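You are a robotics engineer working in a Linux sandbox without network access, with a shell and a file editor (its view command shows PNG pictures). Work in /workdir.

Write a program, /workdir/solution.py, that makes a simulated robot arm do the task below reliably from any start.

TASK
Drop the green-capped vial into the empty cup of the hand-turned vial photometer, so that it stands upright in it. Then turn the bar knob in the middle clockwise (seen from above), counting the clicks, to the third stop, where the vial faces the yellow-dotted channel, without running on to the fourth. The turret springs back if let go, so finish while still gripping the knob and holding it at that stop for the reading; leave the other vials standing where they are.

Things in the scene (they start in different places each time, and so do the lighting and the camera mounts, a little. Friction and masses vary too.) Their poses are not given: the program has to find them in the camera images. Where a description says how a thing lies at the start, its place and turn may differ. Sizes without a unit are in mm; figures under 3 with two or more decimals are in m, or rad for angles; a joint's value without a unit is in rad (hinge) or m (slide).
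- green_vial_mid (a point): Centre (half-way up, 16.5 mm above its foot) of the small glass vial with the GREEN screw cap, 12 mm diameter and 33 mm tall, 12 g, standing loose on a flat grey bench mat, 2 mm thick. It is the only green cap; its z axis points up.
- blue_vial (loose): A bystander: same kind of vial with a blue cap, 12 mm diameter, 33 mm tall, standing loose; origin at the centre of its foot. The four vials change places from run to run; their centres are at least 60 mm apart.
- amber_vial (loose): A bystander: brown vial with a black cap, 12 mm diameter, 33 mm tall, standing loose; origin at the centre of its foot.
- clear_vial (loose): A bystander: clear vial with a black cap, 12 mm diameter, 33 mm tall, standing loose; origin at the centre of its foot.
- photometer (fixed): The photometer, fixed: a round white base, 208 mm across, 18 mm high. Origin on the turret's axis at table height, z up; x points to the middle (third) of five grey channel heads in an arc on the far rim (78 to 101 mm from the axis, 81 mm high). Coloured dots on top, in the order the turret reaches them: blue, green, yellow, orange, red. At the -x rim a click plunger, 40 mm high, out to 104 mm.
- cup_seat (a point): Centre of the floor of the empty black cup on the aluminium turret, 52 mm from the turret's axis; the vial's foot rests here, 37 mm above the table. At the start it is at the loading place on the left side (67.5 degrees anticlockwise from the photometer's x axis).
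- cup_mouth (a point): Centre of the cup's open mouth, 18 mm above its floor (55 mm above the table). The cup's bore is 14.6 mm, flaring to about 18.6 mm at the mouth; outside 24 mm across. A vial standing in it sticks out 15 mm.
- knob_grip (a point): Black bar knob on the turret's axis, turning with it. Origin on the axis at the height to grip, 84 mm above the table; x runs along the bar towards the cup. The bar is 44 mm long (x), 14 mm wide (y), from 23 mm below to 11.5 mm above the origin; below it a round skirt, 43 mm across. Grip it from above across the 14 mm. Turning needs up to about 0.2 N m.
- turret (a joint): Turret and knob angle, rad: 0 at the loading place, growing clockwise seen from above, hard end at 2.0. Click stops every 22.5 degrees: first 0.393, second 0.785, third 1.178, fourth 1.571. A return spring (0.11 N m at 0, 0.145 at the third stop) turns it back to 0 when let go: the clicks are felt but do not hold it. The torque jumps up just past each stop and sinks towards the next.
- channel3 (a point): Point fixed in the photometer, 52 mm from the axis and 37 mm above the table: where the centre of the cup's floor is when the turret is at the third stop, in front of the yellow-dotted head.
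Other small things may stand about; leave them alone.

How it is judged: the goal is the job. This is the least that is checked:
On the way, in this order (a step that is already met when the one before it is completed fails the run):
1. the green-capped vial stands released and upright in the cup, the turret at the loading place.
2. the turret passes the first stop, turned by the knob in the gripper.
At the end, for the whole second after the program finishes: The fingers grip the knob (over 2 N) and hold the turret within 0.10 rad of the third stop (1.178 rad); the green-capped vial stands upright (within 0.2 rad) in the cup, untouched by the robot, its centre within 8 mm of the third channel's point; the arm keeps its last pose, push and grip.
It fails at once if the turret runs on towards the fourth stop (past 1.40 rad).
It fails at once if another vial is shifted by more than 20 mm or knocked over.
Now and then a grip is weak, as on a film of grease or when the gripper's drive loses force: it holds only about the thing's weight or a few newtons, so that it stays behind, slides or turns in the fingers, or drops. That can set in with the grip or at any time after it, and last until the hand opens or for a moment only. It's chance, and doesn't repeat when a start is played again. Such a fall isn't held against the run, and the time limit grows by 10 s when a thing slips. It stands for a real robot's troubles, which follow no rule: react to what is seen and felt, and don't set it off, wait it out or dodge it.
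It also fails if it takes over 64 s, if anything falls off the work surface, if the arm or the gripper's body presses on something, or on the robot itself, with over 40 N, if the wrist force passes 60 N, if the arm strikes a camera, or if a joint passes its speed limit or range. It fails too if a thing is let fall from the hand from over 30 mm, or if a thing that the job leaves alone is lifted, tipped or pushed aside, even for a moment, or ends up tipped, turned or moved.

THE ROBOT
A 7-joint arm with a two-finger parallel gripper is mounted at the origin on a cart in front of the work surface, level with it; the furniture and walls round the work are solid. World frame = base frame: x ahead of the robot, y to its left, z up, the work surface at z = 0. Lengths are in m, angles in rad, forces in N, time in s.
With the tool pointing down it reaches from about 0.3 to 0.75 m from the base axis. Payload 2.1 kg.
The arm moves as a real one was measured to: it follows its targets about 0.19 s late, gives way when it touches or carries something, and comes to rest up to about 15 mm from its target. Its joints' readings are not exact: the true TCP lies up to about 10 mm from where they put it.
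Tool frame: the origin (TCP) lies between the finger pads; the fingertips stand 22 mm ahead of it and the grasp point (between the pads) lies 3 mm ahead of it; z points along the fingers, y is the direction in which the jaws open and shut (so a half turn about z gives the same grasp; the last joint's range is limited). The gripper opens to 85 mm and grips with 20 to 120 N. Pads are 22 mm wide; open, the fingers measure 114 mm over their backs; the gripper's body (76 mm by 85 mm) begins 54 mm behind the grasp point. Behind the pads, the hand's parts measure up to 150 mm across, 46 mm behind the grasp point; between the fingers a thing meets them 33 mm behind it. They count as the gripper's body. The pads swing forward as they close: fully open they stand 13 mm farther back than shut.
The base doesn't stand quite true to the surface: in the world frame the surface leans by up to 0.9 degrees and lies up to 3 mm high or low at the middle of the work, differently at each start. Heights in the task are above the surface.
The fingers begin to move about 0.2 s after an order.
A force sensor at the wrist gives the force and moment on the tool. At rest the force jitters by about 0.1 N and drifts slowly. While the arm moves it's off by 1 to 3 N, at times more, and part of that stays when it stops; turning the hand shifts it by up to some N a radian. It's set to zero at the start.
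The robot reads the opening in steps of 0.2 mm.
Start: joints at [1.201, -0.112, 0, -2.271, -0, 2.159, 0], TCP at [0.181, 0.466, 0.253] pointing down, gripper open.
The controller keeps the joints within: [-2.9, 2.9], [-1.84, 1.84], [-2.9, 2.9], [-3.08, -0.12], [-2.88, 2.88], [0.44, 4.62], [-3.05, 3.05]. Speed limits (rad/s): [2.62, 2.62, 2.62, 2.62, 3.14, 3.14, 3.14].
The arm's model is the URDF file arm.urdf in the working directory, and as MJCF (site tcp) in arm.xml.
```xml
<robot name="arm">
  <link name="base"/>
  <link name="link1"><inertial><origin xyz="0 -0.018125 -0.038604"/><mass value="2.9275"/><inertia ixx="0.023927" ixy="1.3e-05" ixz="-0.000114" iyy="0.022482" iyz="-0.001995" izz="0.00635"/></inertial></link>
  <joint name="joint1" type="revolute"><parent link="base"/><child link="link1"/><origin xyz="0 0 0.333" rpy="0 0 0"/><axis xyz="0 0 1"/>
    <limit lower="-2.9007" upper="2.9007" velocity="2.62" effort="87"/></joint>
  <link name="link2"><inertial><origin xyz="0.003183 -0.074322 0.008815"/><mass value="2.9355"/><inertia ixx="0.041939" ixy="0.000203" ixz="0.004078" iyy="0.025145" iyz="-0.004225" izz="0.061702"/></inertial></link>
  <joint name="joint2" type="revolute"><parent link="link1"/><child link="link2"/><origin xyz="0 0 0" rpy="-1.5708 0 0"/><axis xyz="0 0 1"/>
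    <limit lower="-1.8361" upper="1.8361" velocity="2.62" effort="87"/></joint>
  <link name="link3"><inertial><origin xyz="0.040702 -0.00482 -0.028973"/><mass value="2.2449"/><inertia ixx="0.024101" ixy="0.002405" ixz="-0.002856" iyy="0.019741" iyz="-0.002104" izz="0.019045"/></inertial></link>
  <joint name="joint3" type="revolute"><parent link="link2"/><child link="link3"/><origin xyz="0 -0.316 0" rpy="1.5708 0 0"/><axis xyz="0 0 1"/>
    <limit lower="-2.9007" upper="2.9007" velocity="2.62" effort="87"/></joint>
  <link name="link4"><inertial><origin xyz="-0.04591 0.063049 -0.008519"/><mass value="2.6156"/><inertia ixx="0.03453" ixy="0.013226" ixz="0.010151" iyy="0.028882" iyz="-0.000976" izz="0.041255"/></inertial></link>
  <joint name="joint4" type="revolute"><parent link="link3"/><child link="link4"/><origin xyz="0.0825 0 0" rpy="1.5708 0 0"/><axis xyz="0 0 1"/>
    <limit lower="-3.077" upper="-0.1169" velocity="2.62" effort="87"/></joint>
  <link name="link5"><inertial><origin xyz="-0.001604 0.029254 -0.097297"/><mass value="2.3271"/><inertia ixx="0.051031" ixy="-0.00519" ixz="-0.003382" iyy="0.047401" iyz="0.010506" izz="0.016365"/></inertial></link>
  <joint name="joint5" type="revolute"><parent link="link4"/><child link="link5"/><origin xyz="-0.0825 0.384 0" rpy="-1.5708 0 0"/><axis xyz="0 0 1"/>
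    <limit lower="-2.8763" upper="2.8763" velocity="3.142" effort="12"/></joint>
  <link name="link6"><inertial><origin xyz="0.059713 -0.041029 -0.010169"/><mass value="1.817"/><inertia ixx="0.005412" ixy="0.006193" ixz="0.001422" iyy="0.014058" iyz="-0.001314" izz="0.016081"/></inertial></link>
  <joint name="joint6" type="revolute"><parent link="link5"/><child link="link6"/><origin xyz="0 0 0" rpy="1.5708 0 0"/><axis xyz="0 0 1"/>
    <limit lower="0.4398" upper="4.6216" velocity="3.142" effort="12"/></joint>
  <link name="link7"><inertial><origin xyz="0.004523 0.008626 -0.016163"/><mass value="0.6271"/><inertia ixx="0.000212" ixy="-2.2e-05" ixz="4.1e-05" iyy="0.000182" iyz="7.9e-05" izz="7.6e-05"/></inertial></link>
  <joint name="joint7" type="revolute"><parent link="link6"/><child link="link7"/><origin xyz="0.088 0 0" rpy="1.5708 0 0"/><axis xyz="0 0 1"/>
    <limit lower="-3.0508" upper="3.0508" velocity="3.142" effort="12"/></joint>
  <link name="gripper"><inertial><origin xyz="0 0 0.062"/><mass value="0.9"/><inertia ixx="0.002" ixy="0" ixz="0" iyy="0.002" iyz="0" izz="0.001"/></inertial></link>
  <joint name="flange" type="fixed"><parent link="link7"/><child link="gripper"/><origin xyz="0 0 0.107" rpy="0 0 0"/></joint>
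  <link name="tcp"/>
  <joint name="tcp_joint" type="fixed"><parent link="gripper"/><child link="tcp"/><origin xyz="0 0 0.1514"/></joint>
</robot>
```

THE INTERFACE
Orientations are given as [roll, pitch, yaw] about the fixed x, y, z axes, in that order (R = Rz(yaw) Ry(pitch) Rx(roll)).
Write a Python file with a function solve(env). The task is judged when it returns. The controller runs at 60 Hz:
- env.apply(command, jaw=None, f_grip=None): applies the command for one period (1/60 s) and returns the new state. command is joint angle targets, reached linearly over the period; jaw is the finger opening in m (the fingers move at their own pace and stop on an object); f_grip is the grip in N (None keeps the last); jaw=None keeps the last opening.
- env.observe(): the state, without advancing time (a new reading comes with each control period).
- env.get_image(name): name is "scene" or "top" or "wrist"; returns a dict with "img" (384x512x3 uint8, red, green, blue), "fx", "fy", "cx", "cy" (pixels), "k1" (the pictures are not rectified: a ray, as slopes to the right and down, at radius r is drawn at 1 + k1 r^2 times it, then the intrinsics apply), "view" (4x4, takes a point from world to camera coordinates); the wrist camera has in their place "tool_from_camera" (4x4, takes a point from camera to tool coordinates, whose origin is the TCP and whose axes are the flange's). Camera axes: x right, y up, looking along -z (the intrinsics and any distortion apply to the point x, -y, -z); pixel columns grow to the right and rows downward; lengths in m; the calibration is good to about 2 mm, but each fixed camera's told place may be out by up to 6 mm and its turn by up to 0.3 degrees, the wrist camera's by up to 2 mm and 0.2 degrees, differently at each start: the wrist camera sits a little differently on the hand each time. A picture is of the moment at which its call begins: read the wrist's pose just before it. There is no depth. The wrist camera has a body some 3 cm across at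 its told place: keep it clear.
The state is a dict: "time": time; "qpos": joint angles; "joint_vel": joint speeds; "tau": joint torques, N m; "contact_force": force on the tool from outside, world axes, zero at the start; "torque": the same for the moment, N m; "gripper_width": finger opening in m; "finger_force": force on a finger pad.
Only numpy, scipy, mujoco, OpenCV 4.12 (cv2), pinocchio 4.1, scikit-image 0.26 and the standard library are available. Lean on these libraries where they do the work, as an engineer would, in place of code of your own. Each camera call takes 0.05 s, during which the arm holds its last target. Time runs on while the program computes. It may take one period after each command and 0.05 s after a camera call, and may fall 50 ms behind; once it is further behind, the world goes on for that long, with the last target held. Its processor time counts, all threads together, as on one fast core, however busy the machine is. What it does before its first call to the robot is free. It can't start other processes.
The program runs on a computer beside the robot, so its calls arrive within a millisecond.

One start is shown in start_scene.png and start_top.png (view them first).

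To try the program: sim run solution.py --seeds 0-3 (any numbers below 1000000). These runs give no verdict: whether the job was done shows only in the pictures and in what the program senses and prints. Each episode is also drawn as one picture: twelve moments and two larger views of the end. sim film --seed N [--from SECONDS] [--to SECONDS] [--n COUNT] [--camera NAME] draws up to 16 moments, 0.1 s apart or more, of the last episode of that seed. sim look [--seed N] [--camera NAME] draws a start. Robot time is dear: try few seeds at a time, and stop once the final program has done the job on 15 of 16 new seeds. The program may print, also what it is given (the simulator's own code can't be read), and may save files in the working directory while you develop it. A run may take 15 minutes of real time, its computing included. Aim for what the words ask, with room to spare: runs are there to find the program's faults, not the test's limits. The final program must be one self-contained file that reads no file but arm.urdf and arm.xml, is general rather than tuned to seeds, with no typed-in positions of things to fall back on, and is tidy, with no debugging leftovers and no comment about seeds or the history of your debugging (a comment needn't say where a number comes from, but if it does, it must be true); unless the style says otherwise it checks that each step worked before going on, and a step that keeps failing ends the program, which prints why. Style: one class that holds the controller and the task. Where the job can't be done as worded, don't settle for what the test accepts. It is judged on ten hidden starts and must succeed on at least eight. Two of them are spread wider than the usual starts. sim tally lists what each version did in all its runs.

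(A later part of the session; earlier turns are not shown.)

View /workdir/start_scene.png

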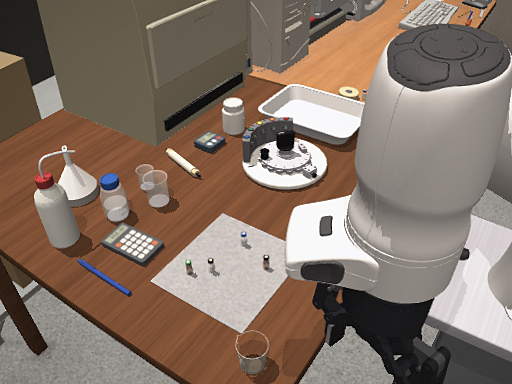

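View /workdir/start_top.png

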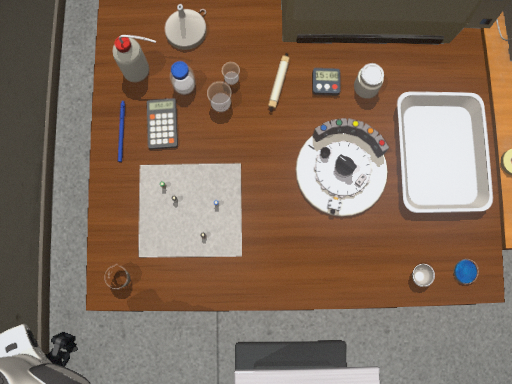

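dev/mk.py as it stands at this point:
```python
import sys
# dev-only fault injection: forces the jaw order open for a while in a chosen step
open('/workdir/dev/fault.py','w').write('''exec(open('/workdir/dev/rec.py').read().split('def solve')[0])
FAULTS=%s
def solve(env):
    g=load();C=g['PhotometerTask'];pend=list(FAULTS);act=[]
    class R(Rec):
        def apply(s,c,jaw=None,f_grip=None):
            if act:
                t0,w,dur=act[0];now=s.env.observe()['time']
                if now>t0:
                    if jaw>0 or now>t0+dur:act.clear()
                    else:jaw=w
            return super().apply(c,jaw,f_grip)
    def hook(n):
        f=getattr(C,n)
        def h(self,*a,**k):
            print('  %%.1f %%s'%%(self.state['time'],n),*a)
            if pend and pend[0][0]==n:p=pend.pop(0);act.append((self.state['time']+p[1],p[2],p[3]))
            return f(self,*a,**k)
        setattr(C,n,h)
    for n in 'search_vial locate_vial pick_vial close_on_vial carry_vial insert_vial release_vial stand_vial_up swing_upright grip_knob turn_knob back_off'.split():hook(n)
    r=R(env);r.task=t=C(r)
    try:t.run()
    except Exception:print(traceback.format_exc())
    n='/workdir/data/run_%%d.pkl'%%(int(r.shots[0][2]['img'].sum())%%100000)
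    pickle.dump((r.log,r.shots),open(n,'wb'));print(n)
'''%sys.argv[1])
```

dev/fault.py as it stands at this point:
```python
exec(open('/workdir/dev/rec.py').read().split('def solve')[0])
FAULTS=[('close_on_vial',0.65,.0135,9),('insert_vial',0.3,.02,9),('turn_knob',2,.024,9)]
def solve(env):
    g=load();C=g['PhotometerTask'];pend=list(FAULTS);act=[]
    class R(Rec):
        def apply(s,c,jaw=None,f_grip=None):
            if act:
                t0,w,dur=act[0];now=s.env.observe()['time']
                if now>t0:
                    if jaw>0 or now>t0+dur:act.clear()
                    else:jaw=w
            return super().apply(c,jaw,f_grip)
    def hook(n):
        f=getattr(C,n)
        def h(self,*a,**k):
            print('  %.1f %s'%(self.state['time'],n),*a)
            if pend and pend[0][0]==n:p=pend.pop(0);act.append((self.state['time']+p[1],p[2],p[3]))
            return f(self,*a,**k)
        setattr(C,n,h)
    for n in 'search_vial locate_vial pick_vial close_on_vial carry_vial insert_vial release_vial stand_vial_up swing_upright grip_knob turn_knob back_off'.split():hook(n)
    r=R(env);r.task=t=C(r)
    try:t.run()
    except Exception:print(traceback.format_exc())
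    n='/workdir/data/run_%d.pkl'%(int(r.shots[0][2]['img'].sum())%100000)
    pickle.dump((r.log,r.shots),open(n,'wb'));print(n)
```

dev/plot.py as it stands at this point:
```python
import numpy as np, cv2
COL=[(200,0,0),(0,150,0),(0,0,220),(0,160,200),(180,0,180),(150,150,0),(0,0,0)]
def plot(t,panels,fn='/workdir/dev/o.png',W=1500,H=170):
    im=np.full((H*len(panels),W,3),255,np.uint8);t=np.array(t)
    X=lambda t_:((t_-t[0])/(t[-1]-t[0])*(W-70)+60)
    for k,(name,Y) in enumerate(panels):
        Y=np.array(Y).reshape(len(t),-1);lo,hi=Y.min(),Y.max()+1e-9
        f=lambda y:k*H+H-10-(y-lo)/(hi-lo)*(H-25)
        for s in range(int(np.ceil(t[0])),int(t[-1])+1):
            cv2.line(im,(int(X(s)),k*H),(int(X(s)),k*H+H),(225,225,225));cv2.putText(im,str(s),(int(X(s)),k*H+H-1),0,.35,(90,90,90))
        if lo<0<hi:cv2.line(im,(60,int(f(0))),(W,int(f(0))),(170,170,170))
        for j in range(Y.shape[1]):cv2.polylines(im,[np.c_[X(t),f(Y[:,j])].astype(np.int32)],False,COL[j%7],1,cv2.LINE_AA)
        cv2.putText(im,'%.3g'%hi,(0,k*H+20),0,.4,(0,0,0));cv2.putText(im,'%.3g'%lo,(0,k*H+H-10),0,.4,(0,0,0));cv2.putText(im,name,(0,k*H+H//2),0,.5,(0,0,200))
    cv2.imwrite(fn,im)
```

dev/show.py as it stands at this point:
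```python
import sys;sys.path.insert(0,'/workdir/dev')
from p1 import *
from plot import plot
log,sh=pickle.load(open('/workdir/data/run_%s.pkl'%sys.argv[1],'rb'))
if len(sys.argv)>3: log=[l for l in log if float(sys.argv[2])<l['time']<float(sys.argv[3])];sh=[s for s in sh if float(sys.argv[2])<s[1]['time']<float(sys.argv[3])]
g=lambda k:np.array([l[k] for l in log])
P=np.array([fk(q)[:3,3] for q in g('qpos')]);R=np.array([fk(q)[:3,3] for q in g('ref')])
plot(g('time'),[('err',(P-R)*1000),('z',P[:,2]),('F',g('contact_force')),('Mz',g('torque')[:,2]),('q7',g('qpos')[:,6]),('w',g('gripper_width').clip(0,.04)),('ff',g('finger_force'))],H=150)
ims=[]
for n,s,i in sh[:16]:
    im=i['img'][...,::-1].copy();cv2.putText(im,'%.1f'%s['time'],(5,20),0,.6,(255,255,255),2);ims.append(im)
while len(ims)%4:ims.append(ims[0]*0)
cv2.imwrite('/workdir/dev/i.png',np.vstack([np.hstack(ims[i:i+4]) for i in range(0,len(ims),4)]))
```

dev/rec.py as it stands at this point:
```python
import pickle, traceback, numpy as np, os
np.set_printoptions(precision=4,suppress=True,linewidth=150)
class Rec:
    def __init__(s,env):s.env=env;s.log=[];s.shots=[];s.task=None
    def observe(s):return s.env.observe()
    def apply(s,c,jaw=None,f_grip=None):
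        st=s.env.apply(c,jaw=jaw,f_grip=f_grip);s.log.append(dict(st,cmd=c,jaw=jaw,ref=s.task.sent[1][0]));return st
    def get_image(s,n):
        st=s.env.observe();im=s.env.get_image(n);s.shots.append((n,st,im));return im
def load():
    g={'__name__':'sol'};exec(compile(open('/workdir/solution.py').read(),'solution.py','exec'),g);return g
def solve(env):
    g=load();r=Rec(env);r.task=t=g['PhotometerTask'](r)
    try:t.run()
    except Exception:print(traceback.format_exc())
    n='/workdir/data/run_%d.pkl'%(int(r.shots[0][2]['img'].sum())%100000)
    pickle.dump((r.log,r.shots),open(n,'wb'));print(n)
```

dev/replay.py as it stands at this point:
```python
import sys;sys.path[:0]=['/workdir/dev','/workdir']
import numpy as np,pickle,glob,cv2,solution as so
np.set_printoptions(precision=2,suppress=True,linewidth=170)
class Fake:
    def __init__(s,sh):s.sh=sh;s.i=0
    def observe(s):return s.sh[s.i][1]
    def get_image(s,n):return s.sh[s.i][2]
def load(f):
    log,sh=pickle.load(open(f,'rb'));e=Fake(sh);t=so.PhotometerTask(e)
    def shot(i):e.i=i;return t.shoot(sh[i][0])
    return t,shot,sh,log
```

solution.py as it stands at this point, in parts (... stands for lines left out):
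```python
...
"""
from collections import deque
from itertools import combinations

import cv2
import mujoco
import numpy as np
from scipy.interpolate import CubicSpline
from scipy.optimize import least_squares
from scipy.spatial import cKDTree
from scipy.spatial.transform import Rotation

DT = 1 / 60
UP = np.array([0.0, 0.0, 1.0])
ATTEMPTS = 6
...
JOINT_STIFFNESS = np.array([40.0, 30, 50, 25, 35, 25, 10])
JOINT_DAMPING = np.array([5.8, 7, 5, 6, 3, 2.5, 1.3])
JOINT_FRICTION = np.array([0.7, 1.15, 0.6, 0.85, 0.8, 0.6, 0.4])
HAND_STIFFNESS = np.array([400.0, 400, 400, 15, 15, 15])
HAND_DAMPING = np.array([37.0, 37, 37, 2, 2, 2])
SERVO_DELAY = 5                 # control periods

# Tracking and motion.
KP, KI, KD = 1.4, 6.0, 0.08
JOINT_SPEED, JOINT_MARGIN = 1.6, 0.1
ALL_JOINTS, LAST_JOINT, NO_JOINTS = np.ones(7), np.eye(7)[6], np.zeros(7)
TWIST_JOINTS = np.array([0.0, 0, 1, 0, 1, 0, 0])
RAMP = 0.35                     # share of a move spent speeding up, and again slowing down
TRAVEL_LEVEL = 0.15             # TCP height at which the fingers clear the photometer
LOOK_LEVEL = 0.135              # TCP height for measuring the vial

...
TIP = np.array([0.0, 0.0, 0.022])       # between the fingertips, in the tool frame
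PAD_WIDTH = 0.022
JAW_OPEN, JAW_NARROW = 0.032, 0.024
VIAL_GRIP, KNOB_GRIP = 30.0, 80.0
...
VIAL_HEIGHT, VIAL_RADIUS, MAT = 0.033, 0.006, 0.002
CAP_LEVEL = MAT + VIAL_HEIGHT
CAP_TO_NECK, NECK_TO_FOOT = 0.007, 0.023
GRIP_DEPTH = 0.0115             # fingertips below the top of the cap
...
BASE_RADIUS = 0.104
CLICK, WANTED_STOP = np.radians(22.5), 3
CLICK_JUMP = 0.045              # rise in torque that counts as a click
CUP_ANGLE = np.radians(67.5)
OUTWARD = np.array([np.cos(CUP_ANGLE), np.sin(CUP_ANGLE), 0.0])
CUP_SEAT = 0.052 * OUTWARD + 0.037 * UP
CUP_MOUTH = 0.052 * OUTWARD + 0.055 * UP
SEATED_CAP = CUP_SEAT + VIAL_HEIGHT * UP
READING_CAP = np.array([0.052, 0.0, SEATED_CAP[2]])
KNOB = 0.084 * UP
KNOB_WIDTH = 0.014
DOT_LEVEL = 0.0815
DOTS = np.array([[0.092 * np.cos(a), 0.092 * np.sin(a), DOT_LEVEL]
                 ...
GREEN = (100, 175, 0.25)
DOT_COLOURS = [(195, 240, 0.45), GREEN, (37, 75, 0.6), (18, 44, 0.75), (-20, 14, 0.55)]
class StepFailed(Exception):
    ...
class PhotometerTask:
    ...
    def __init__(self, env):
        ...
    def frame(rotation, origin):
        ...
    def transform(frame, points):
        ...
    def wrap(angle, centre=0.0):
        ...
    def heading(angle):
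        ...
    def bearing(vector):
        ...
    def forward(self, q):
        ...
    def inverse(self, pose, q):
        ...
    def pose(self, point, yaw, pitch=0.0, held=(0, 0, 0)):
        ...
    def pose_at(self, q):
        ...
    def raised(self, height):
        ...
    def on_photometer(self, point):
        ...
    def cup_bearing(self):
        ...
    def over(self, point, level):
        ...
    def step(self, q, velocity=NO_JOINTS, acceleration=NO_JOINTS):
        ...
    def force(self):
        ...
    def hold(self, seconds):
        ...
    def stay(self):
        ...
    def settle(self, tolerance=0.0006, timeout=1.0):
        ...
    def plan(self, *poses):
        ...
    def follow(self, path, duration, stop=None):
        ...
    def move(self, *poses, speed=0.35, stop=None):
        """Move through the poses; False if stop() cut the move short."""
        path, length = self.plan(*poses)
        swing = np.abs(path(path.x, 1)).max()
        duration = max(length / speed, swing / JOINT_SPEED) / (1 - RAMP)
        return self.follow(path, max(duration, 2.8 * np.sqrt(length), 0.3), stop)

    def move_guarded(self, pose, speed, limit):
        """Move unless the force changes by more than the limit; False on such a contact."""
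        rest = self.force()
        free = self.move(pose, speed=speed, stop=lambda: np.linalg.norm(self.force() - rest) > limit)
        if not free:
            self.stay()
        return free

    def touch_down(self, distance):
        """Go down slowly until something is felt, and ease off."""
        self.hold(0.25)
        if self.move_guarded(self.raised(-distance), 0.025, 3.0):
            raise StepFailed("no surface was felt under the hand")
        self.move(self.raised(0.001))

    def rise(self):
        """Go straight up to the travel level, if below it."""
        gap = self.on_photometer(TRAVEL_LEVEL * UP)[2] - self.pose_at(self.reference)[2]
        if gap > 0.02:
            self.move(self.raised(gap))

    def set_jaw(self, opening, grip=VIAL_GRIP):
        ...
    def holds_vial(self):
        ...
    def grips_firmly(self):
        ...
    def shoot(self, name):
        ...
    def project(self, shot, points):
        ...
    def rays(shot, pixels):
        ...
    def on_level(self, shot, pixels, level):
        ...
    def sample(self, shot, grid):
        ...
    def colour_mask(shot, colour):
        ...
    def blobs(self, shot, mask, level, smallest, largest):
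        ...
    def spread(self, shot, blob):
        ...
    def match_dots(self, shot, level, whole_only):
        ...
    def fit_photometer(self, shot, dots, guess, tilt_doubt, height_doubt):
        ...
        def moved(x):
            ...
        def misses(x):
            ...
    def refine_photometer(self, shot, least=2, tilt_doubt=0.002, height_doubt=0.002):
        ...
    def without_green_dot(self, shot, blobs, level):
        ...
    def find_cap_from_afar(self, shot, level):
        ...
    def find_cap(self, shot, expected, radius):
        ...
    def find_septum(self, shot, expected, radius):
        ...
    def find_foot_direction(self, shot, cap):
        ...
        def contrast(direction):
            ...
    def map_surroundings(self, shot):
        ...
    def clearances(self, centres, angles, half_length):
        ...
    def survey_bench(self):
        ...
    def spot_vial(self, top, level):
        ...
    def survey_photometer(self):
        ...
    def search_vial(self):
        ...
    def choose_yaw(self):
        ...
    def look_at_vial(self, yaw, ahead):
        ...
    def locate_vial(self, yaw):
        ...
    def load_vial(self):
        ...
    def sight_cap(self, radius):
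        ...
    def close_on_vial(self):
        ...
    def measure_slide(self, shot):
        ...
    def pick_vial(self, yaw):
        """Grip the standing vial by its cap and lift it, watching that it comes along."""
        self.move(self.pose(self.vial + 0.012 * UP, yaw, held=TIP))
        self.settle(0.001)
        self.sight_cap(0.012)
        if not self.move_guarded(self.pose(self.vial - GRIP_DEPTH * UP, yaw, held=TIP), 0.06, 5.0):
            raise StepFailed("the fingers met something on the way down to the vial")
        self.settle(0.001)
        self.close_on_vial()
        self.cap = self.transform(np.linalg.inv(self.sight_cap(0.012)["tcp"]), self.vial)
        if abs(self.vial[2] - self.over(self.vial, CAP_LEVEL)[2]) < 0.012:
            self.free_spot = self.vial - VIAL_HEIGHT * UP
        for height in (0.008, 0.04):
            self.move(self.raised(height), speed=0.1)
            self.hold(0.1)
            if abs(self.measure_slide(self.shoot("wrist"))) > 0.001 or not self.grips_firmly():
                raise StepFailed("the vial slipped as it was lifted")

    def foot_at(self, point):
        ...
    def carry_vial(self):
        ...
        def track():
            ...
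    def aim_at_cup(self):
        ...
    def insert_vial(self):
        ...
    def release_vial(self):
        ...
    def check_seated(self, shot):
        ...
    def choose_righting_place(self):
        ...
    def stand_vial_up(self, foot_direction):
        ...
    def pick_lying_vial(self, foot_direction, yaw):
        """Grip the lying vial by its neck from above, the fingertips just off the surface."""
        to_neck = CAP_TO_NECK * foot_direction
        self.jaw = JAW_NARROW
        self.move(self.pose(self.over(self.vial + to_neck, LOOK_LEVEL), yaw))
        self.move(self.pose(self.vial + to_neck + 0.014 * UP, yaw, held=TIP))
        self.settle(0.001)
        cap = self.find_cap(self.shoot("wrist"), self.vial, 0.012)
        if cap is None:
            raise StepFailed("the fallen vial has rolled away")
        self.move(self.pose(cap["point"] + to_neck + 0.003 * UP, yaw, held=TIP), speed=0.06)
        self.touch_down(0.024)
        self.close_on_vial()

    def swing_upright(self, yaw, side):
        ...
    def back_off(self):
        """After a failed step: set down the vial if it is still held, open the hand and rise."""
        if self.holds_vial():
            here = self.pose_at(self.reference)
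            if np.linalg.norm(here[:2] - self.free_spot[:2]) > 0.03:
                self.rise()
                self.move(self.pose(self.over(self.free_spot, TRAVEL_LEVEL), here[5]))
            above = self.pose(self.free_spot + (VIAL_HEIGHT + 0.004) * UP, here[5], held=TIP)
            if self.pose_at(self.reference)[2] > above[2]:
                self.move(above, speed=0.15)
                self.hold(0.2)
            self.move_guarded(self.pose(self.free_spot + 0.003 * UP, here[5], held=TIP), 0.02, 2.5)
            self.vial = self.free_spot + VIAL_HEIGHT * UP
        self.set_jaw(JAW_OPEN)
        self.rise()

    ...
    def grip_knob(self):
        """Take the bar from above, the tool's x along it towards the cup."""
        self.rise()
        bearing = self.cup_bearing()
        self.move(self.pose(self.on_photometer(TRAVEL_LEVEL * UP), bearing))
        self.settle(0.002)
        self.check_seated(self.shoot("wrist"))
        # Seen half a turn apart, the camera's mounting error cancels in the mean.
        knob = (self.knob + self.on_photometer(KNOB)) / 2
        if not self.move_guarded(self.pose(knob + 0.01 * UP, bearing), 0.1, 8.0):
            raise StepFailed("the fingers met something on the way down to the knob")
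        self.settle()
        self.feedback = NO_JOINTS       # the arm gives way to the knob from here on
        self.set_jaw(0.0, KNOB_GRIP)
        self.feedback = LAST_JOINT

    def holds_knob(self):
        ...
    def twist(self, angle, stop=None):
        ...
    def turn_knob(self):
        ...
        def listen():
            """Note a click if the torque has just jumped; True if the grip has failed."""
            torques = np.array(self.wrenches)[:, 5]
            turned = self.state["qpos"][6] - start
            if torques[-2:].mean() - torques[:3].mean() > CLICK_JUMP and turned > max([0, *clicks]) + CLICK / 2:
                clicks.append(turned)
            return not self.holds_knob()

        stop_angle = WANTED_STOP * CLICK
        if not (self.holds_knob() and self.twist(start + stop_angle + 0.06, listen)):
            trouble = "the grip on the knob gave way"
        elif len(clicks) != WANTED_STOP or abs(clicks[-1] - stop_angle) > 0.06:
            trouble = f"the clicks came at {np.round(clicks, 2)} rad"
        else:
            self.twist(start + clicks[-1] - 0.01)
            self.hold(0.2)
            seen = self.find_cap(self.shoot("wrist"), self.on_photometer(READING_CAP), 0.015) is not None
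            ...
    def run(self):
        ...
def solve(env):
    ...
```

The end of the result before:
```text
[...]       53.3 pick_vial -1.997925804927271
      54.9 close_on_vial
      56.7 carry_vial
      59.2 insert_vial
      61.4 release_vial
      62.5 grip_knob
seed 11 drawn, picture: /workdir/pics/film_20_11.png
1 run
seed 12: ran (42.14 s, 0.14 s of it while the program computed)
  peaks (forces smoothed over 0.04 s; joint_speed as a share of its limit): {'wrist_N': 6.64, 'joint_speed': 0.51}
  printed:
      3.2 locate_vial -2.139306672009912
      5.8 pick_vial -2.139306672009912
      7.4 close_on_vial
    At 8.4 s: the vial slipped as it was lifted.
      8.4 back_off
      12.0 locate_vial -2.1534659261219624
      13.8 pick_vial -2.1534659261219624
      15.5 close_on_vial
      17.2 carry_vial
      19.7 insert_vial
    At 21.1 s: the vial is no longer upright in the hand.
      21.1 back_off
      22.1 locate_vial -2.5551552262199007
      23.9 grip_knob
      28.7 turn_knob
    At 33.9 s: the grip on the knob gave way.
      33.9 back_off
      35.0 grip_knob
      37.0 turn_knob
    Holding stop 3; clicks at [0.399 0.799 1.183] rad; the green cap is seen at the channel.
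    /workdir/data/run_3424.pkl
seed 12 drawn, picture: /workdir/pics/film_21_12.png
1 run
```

```bash
cd /workdir; python3 - <<'E'
s=open('solution.py').read()
def rep(a,b):
    global s
    assert s.count(a)==1,a
    s=s.replace(a,b)
rep('''        """Go straight up to the travel level, if below it."""
        gap = self.on_photometer(TRAVEL_LEVEL * UP)[2] - self.pose_at(self.reference)[2]
        if gap > 0.02:
            self.move(self.raised(gap))
''','''        """Go straight up to the travel level, if below it, taking out any tilt on the way."""
        here = self.pose_at(self.reference)
        target = np.r_[self.over(here, TRAVEL_LEVEL), np.pi, 0, here[5]]
        if abs(here[4]) > 0.1:
            self.move(self.raised(0.03))
        if target[2] - here[2] > 0.02:
            self.move(target)
''')
open('solution.py','w').write(s)
E
python3 dev/mk.py "[('carry_vial',0.6,.02,9)]"; sim run dev/fault.py --seeds 11;  sim run dev/fault.py --seeds 13
```

```text
seed 11: ran (62.21 s, 0.12 s of it while the program computed)
  peaks (forces smoothed over 0.04 s; joint_speed as a share of its limit): {'wrist_N': 10.4, 'joint_speed': 0.78}
  printed:
      2.9 locate_vial -2.201849616115875
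      5.5 pick_vial -2.201849616115875
      7.1 close_on_vial
      8.9 carry_vial
    At 10.8 s: the vial dropped on the way to the cup.
      10.8 back_off
      11.8 locate_vial -1.3019876648655744
      14.9 stand_vial_up [-0.3425  0.9395 -0.    ]
      17.9 close_on_vial
      23.9 swing_upright 1.5192054058743398 -1
      26.8 close_on_vial
      38.0 locate_vial -1.997925804927271
      42.4 pick_vial -1.997925804927271
      44.1 close_on_vial
      45.9 carry_vial
      48.4 insert_vial
      50.6 release_vial
      51.7 grip_knob
      57.0 turn_knob
    Holding stop 3; clicks at [0.399 0.798 1.183] rad; the green cap is seen at the channel.
    /workdir/data/run_11542.pkl
seed 11 drawn, picture: /workdir/pics/film_22_11.png
1 run
seed 13: ran (66.93 s, 0.15 s of it while the program computed)
  peaks (forces smoothed over 0.04 s; joint_speed as a share of its limit): {'wrist_N': 7.25, 'joint_speed': 0.54}
  printed:
      3.2 locate_vial -2.1699446140095366
      5.8 pick_vial -2.1699446140095366
      7.4 close_on_vial
      9.2 carry_vial
    At 11.6 s: the vial dropped on the way to the cup.
      11.6 back_off
      12.6 locate_vial -2.27743784624465
      15.9 stand_vial_up [-0.8422  0.5391  0.    ]
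      20.2 close_on_vial
      25.0 swing_upright 0.2822662898358348 -1
      28.4 close_on_vial
      36.4 locate_vial -2.2623363345747496
      39.9 pick_vial -2.2623363345747496
      41.5 close_on_vial
    At 42.5 s: the vial slipped as it was lifted.
      42.5 back_off
      44.8 locate_vial -2.2738026577101405
      46.6 pick_vial -2.2738026577101405
      48.2 close_on_vial
      50.0 carry_vial
      52.3 insert_vial
      55.4 release_vial
      56.5 grip_knob
      61.8 turn_knob
    Holding stop 3; clicks at [0.398 0.799 1.183] rad; the green cap is seen at the channel.
    /workdir/data/run_29728.pkl
seed 13 drawn, picture: /workdir/pics/film_23_13.png
1 run
```

```bash
cd /workdir; python3 - <<'E'
import sys;sys.path.insert(0,'dev')
import pickle,numpy as np
from plot import plot
log,sh=pickle.load(open('data/run_11542.pkl','rb'));log=[l for l in log if 17<l['time']<43]
g=lambda k:np.array([l[k] for l in log])
plot(g('time'),[('q',g('qpos')),('v',g('joint_vel')),('e',g('ref')-g('qpos')),('F',g('contact_force'))],fn='dev/p.png',H=230)
E
python3 dev/show.py 29728 39 56
```

View /workdir/dev/p.png

View /workdir/dev/o.png

View /workdir/dev/i.png

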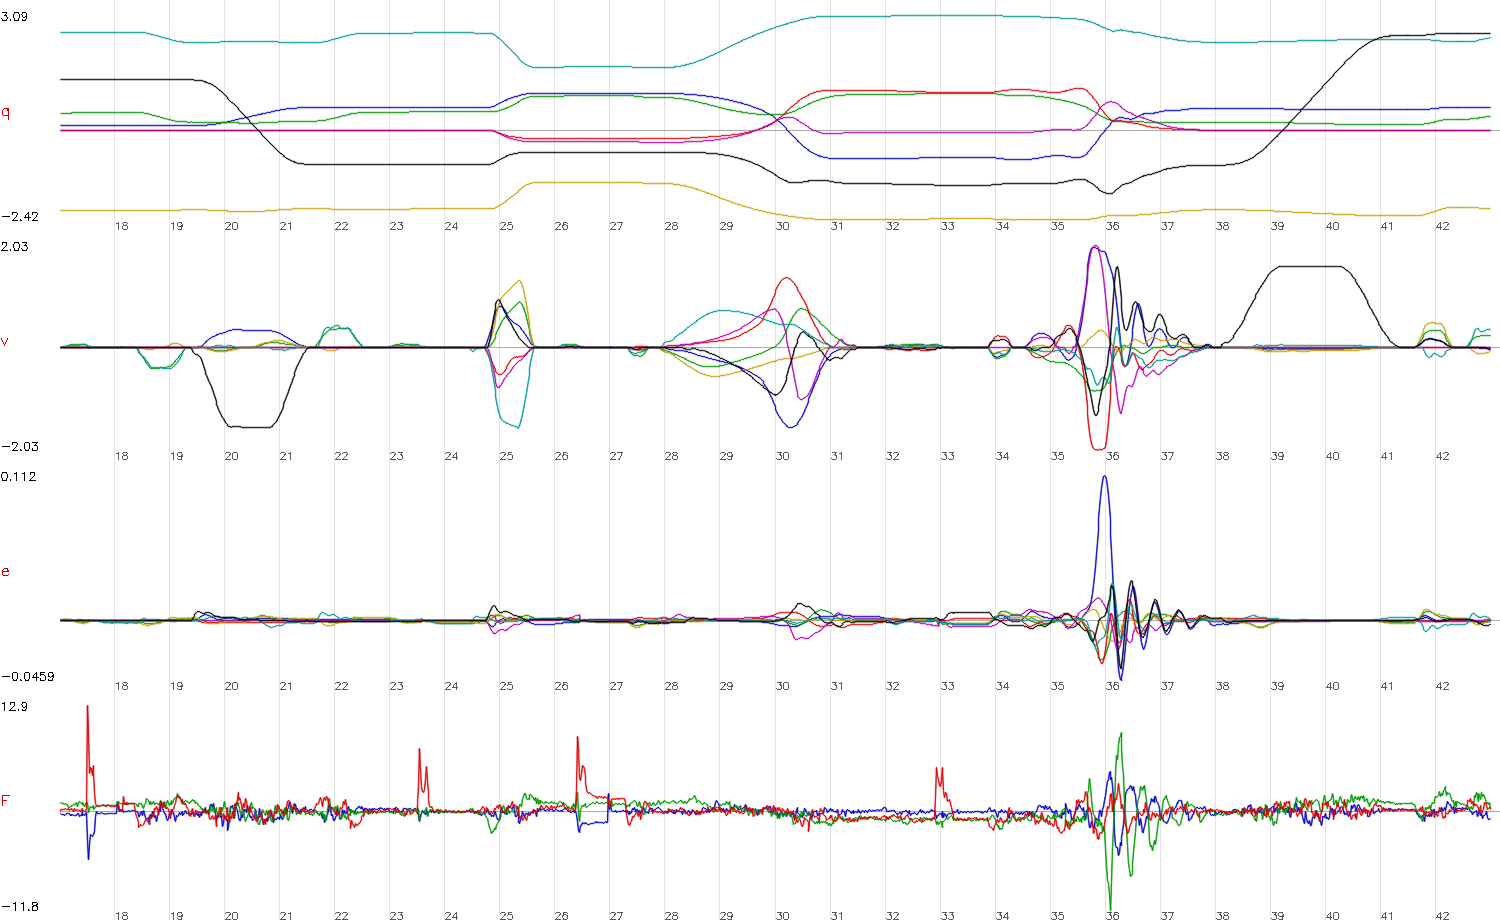

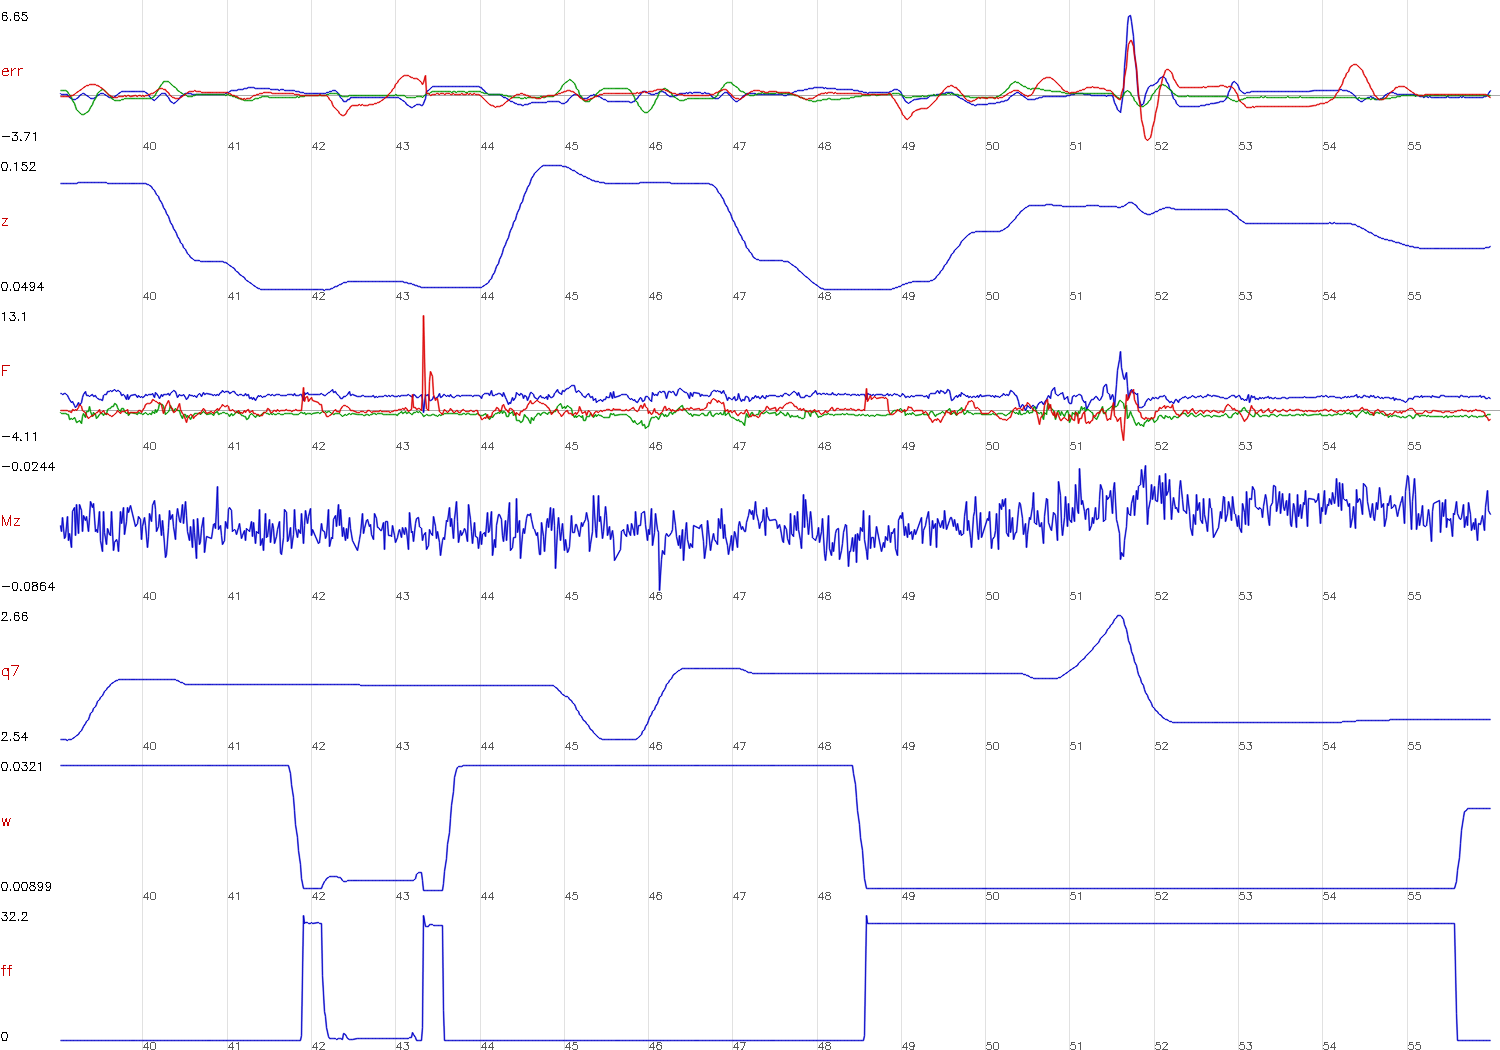

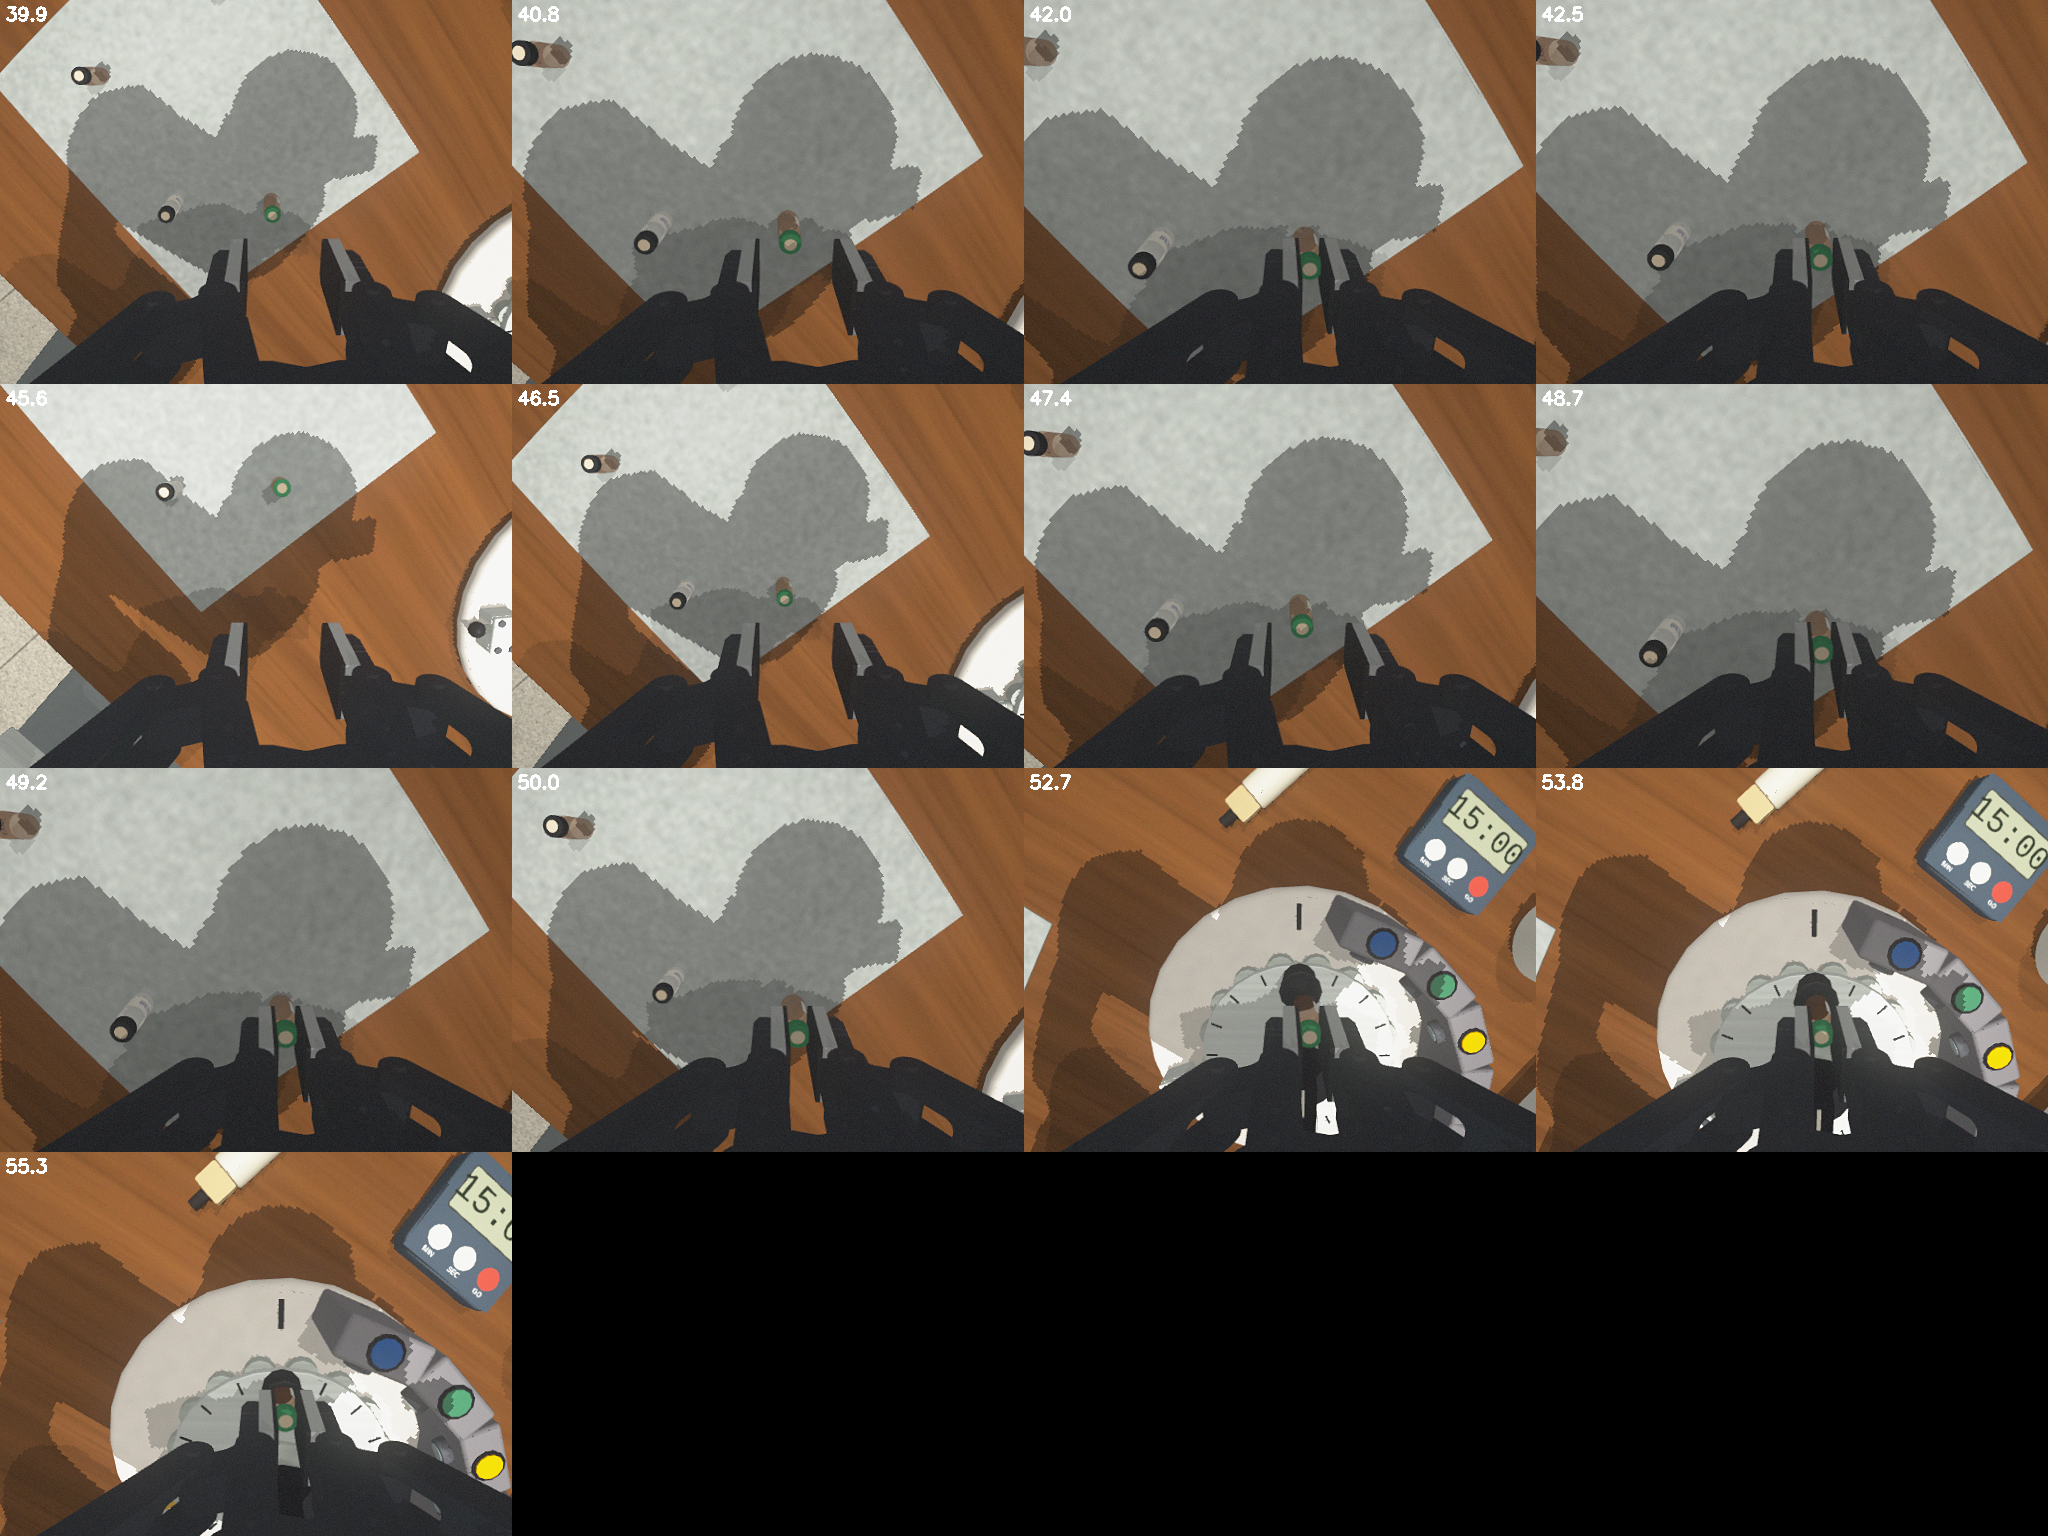

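```bash
cd /workdir; python3 - <<'E'
s=open('solution.py').read()
def rep(a,b):
    global s
    assert s.count(a)==1,a
    s=s.replace(a,b)
rep('''        swing = np.abs(path(path.x, 1)).max()
        duration = max(length / speed, swing / JOINT_SPEED) / (1 - RAMP)
        return self.follow(path, max(duration, 2.8 * np.sqrt(length), 0.3), stop)
''','''        u = np.linspace(0, 1, 101)
        pace = np.maximum(np.abs(path(u, 1)) / JOINT_SPEED, np.sqrt(np.abs(path(u, 2)) / JOINT_ACCELERATION))
        pace = np.maximum(pace.max(axis=1), max(length / speed, 1.8 * np.sqrt(length), 0.2))
        times = cumulative_trapezoid(gaussian_filter1d(maximum_filter1d(pace, 15), 5), u, initial=0)
        return self.follow(CubicSpline(times / times[-1], path(u)), times[-1] / (1 - RAMP), stop)
''')
rep('"""Move through the poses; False if stop() cut the move short."""','"""Move through the poses, slower where the path bends; False if stop() cut it short."""')
rep("JOINT_SPEED, JOINT_MARGIN = 1.6, 0.1","JOINT_SPEED, JOINT_ACCELERATION, JOINT_MARGIN = 1.6, 3.0, 0.1")
rep("from scipy.interpolate import CubicSpline\n","from scipy.integrate import cumulative_trapezoid\nfrom scipy.interpolate import CubicSpline\nfrom scipy.ndimage import gaussian_filter1d, maximum_filter1d\n")
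rep('''    def touch_down(self''','''    def approach(self, pose, speed, limit, what):
        """A guarded move that is expected to be free."""
        if not self.move_guarded(pose, speed, limit):
            raise StepFailed(f"the fingers met something on the way down to {what}")

    def touch_down(self''')
rep('''        self.move(self.pose(self.vial + 0.012 * UP, yaw, held=TIP))
''','''        self.approach(self.pose(self.vial + 0.012 * UP, yaw, held=TIP), 0.15, 8.0, "the vial")
''')
rep('''        if not self.move_guarded(self.pose(self.vial - GRIP_DEPTH * UP, yaw, held=TIP), 0.06, 5.0):
            raise StepFailed("the fingers met something on the way down to the vial")
''','''        self.approach(self.pose(self.vial - GRIP_DEPTH * UP, yaw, held=TIP), 0.06, 5.0, "the vial")
''')
rep('''        self.move(self.pose(self.vial + to_neck + 0.014 * UP, yaw, held=TIP))
''','''        self.hold(0.2)
        self.approach(self.pose(self.vial + to_neck + 0.014 * UP, yaw, held=TIP), 0.15, 8.0, "the fallen vial")
''')
rep('''        self.move(self.pose(cap["point"] + to_neck + 0.003 * UP, yaw, held=TIP), speed=0.06)
''','''        self.approach(self.pose(cap["point"] + to_neck + 0.003 * UP, yaw, held=TIP), 0.06, 5.0, "the fallen vial")
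''')
rep('''        if not self.move_guarded(self.pose(knob + 0.01 * UP, bearing), 0.1, 8.0):
            raise StepFailed("the fingers met something on the way down to the knob")
''','''        self.approach(self.pose(knob + 0.01 * UP, bearing), 0.1, 8.0, "the knob")
''')
open('solution.py','w').write(s)
E
python3 dev/mk.py "[('carry_vial',0.7,.02,9)]"; sim run dev/fault.py --seeds 11; sim run dev/rec.py --seeds 14-16
```

```text
seed 11: stopped at 74.00 s: out of time (74.0 s)
  peaks (forces smoothed over 0.04 s; joint_speed as a share of its limit): {'wrist_N': 17.83, 'joint_speed': 0.62}
  printed:
      2.6 locate_vial -2.201849616115875
      5.1 pick_vial -2.201849616115875
      6.8 close_on_vial
      8.5 carry_vial
    At 10.9 s: the vial dropped on the way to the cup.
      10.9 back_off
      11.9 locate_vial 0.07826160398878912
    At 14.2 s: the green vial is not where it was last seen.
      14.2 back_off
      14.6 search_vial
      16.7 locate_vial -2.4802978761168633
      20.4 stand_vial_up [-0.3574  0.9339 -0.    ]
      24.6 close_on_vial
      30.5 swing_upright 1.5192054058743398 -1
      33.3 close_on_vial
    At 39.9 s: no surface was felt under the hand.
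      39.9 back_off
      45.9 locate_vial -1.997925804927271
    At 49.4 s: the green vial is not where it was last seen.
      49.4 back_off
      49.9 search_vial
      51.6 locate_vial -1.8678716326789715
      54.2 stand_vial_up [-0.043  -0.9991  0.    ]
      57.6 close_on_vial
      64.5 swing_upright 1.5192054058743398 1
      68.6 close_on_vial
seed 11 drawn, picture: /workdir/pics/film_24_11.png
1 run
seed 14: ran (5.02 s, 0.07 s of it while the program computed)
  peaks (forces smoothed over 0.04 s; joint_speed as a share of its limit): {'wrist_N': 1.39, 'joint_speed': 0.38}
  printed:
    Stopped: the wrist camera cannot make out the photometer's dots.
    /workdir/data/run_75172.pkl
seed 15: ran (25.45 s)
  peaks (forces smoothed over 0.04 s; joint_speed as a share of its limit): {'wrist_N': 5.16, 'joint_speed': 0.51}
  printed:
    Holding stop 3; clicks at [0.399 0.798 1.183] rad; the green cap is seen at the channel.
    /workdir/data/run_68366.pkl
seed 16: ran (26.77 s, 0.06 s of it while the program computed)
  peaks (forces smoothed over 0.04 s; joint_speed as a share of its limit): {'wrist_N': 4.01, 'joint_speed': 0.51}
  printed:
    Holding stop 3; clicks at [0.398 0.799 1.187] rad; the green cap is seen at the channel.
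    /workdir/data/run_74065.pkl
seed 14 drawn, picture: /workdir/pics/film_27_14.png
seed 15 drawn, picture: /workdir/pics/film_27_15.png
seed 16 drawn, picture: /workdir/pics/film_27_16.png
3 run
```

```bash
cd /workdir; python3 dev/show.py 75172; sim film --seed 11 --from 30 --to 46 --n 16 --camera wrist; cat > dev/a9.py <<'E'
from replay import *
t,shot,sh,log=load('data/run_75172.pkl');t.survey_bench()
for i in(1,2,3):
    s=shot(i);print(i)
    for k,c in enumerate(so.DOT_COLOURS):
        for b in t.blobs(s,t.colour_mask(s,c),.0815,.005,.02):
            a,l,_=t.spread(s,b);print('  ',k,b['pixel'],round(b['width']*1e3,1),round(a/l,3),round(b['width']/np.sqrt(a*l),3),np.median(s['hsv'][b['pixels'][:,1],b['pixels'][:,0]],0))
E
python3 dev/a9.py
```

View /workdir/dev/i.png

```text
picture: /workdir/pics/part_2_11.png
1
   0 [345.07  93.18] 10.5 0.986 0.927 [216.     0.49   0.35]
   1 [392.12 131.21] 10.7 0.978 0.935 [135.79   0.3    0.27]
   2 [418.   181.89] 12.2 0.975 0.999 [43.97  0.88  0.5 ]
   3 [416.43 181.79] 7.5 0.689 0.682 [43.33  0.86  0.5 ]
   3 [419.99 236.11] 11.8 0.955 0.998 [26.32  0.85  0.53]
   4 [400.84 284.79] 12.5 0.95 0.998 [3.93 0.81 0.65]
2
   0 [336.7   64.13] 7.9 0.725 0.82 [216.4    0.47   0.35]
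   1 [378.96  98.88] 10.8 0.974 0.945 [135.     0.29   0.27]
   2 [404.74 145.56] 12.1 0.966 0.998 [43.68  0.86  0.51]
   3 [404.08 145.88] 8.8 0.958 0.764 [43.24  0.84  0.51]
   3 [408.96 196.58] 11.7 0.975 0.994 [26.15  0.84  0.54]
   4 [393.16 243.81] 12.0 0.923 0.998 [5.5  0.68 0.4 ]
   4 [461.83 299.99] 9.4 0.949 0.991 [6.5  0.71 0.82]
3
   1 [368.75  97.83] 10.2 0.966 0.904 [135.     0.29   0.28]
   2 [392.79 140.95] 12.1 0.97 0.997 [43.78  0.86  0.51]
   3 [392.23 141.13] 7.7 0.947 0.642 [43.24  0.84  0.52]
   3 [397.02 188.47] 11.6 0.964 0.989 [25.64  0.83  0.55]
   4 [382.79 232.63] 11.8 0.965 0.996 [6.49 0.65 0.41]
   4 [450.87 289.14] 9.6 0.94 0.996 [6.53 0.71 0.83]
```

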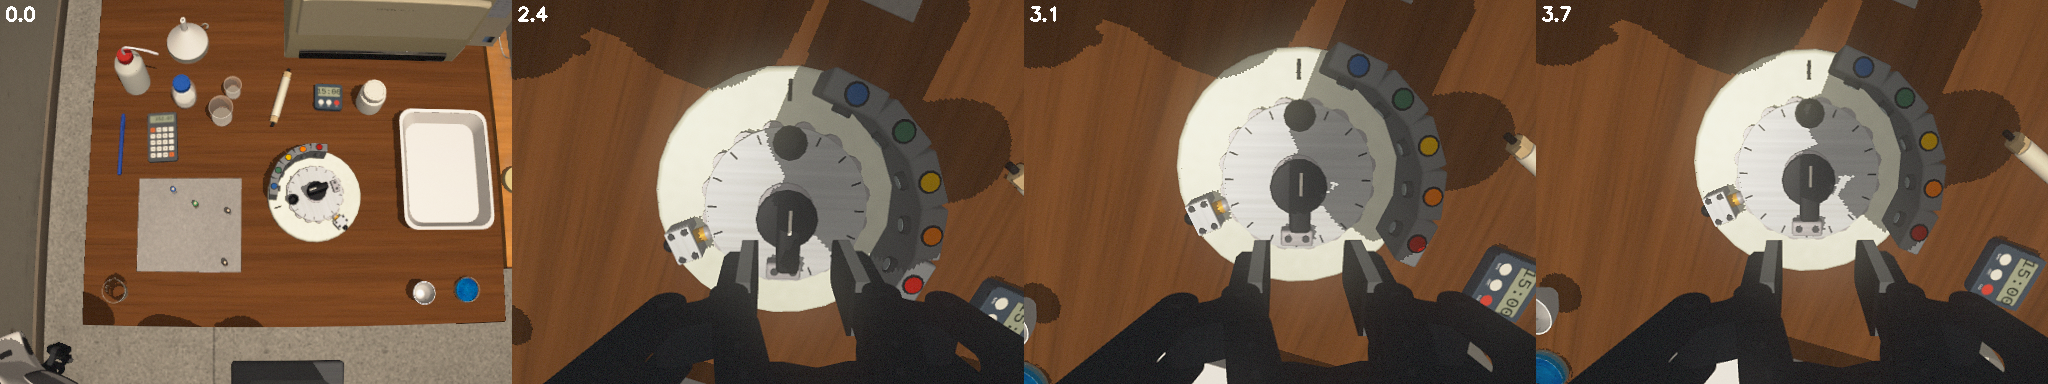

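View /workdir/pics/part_2_11.png

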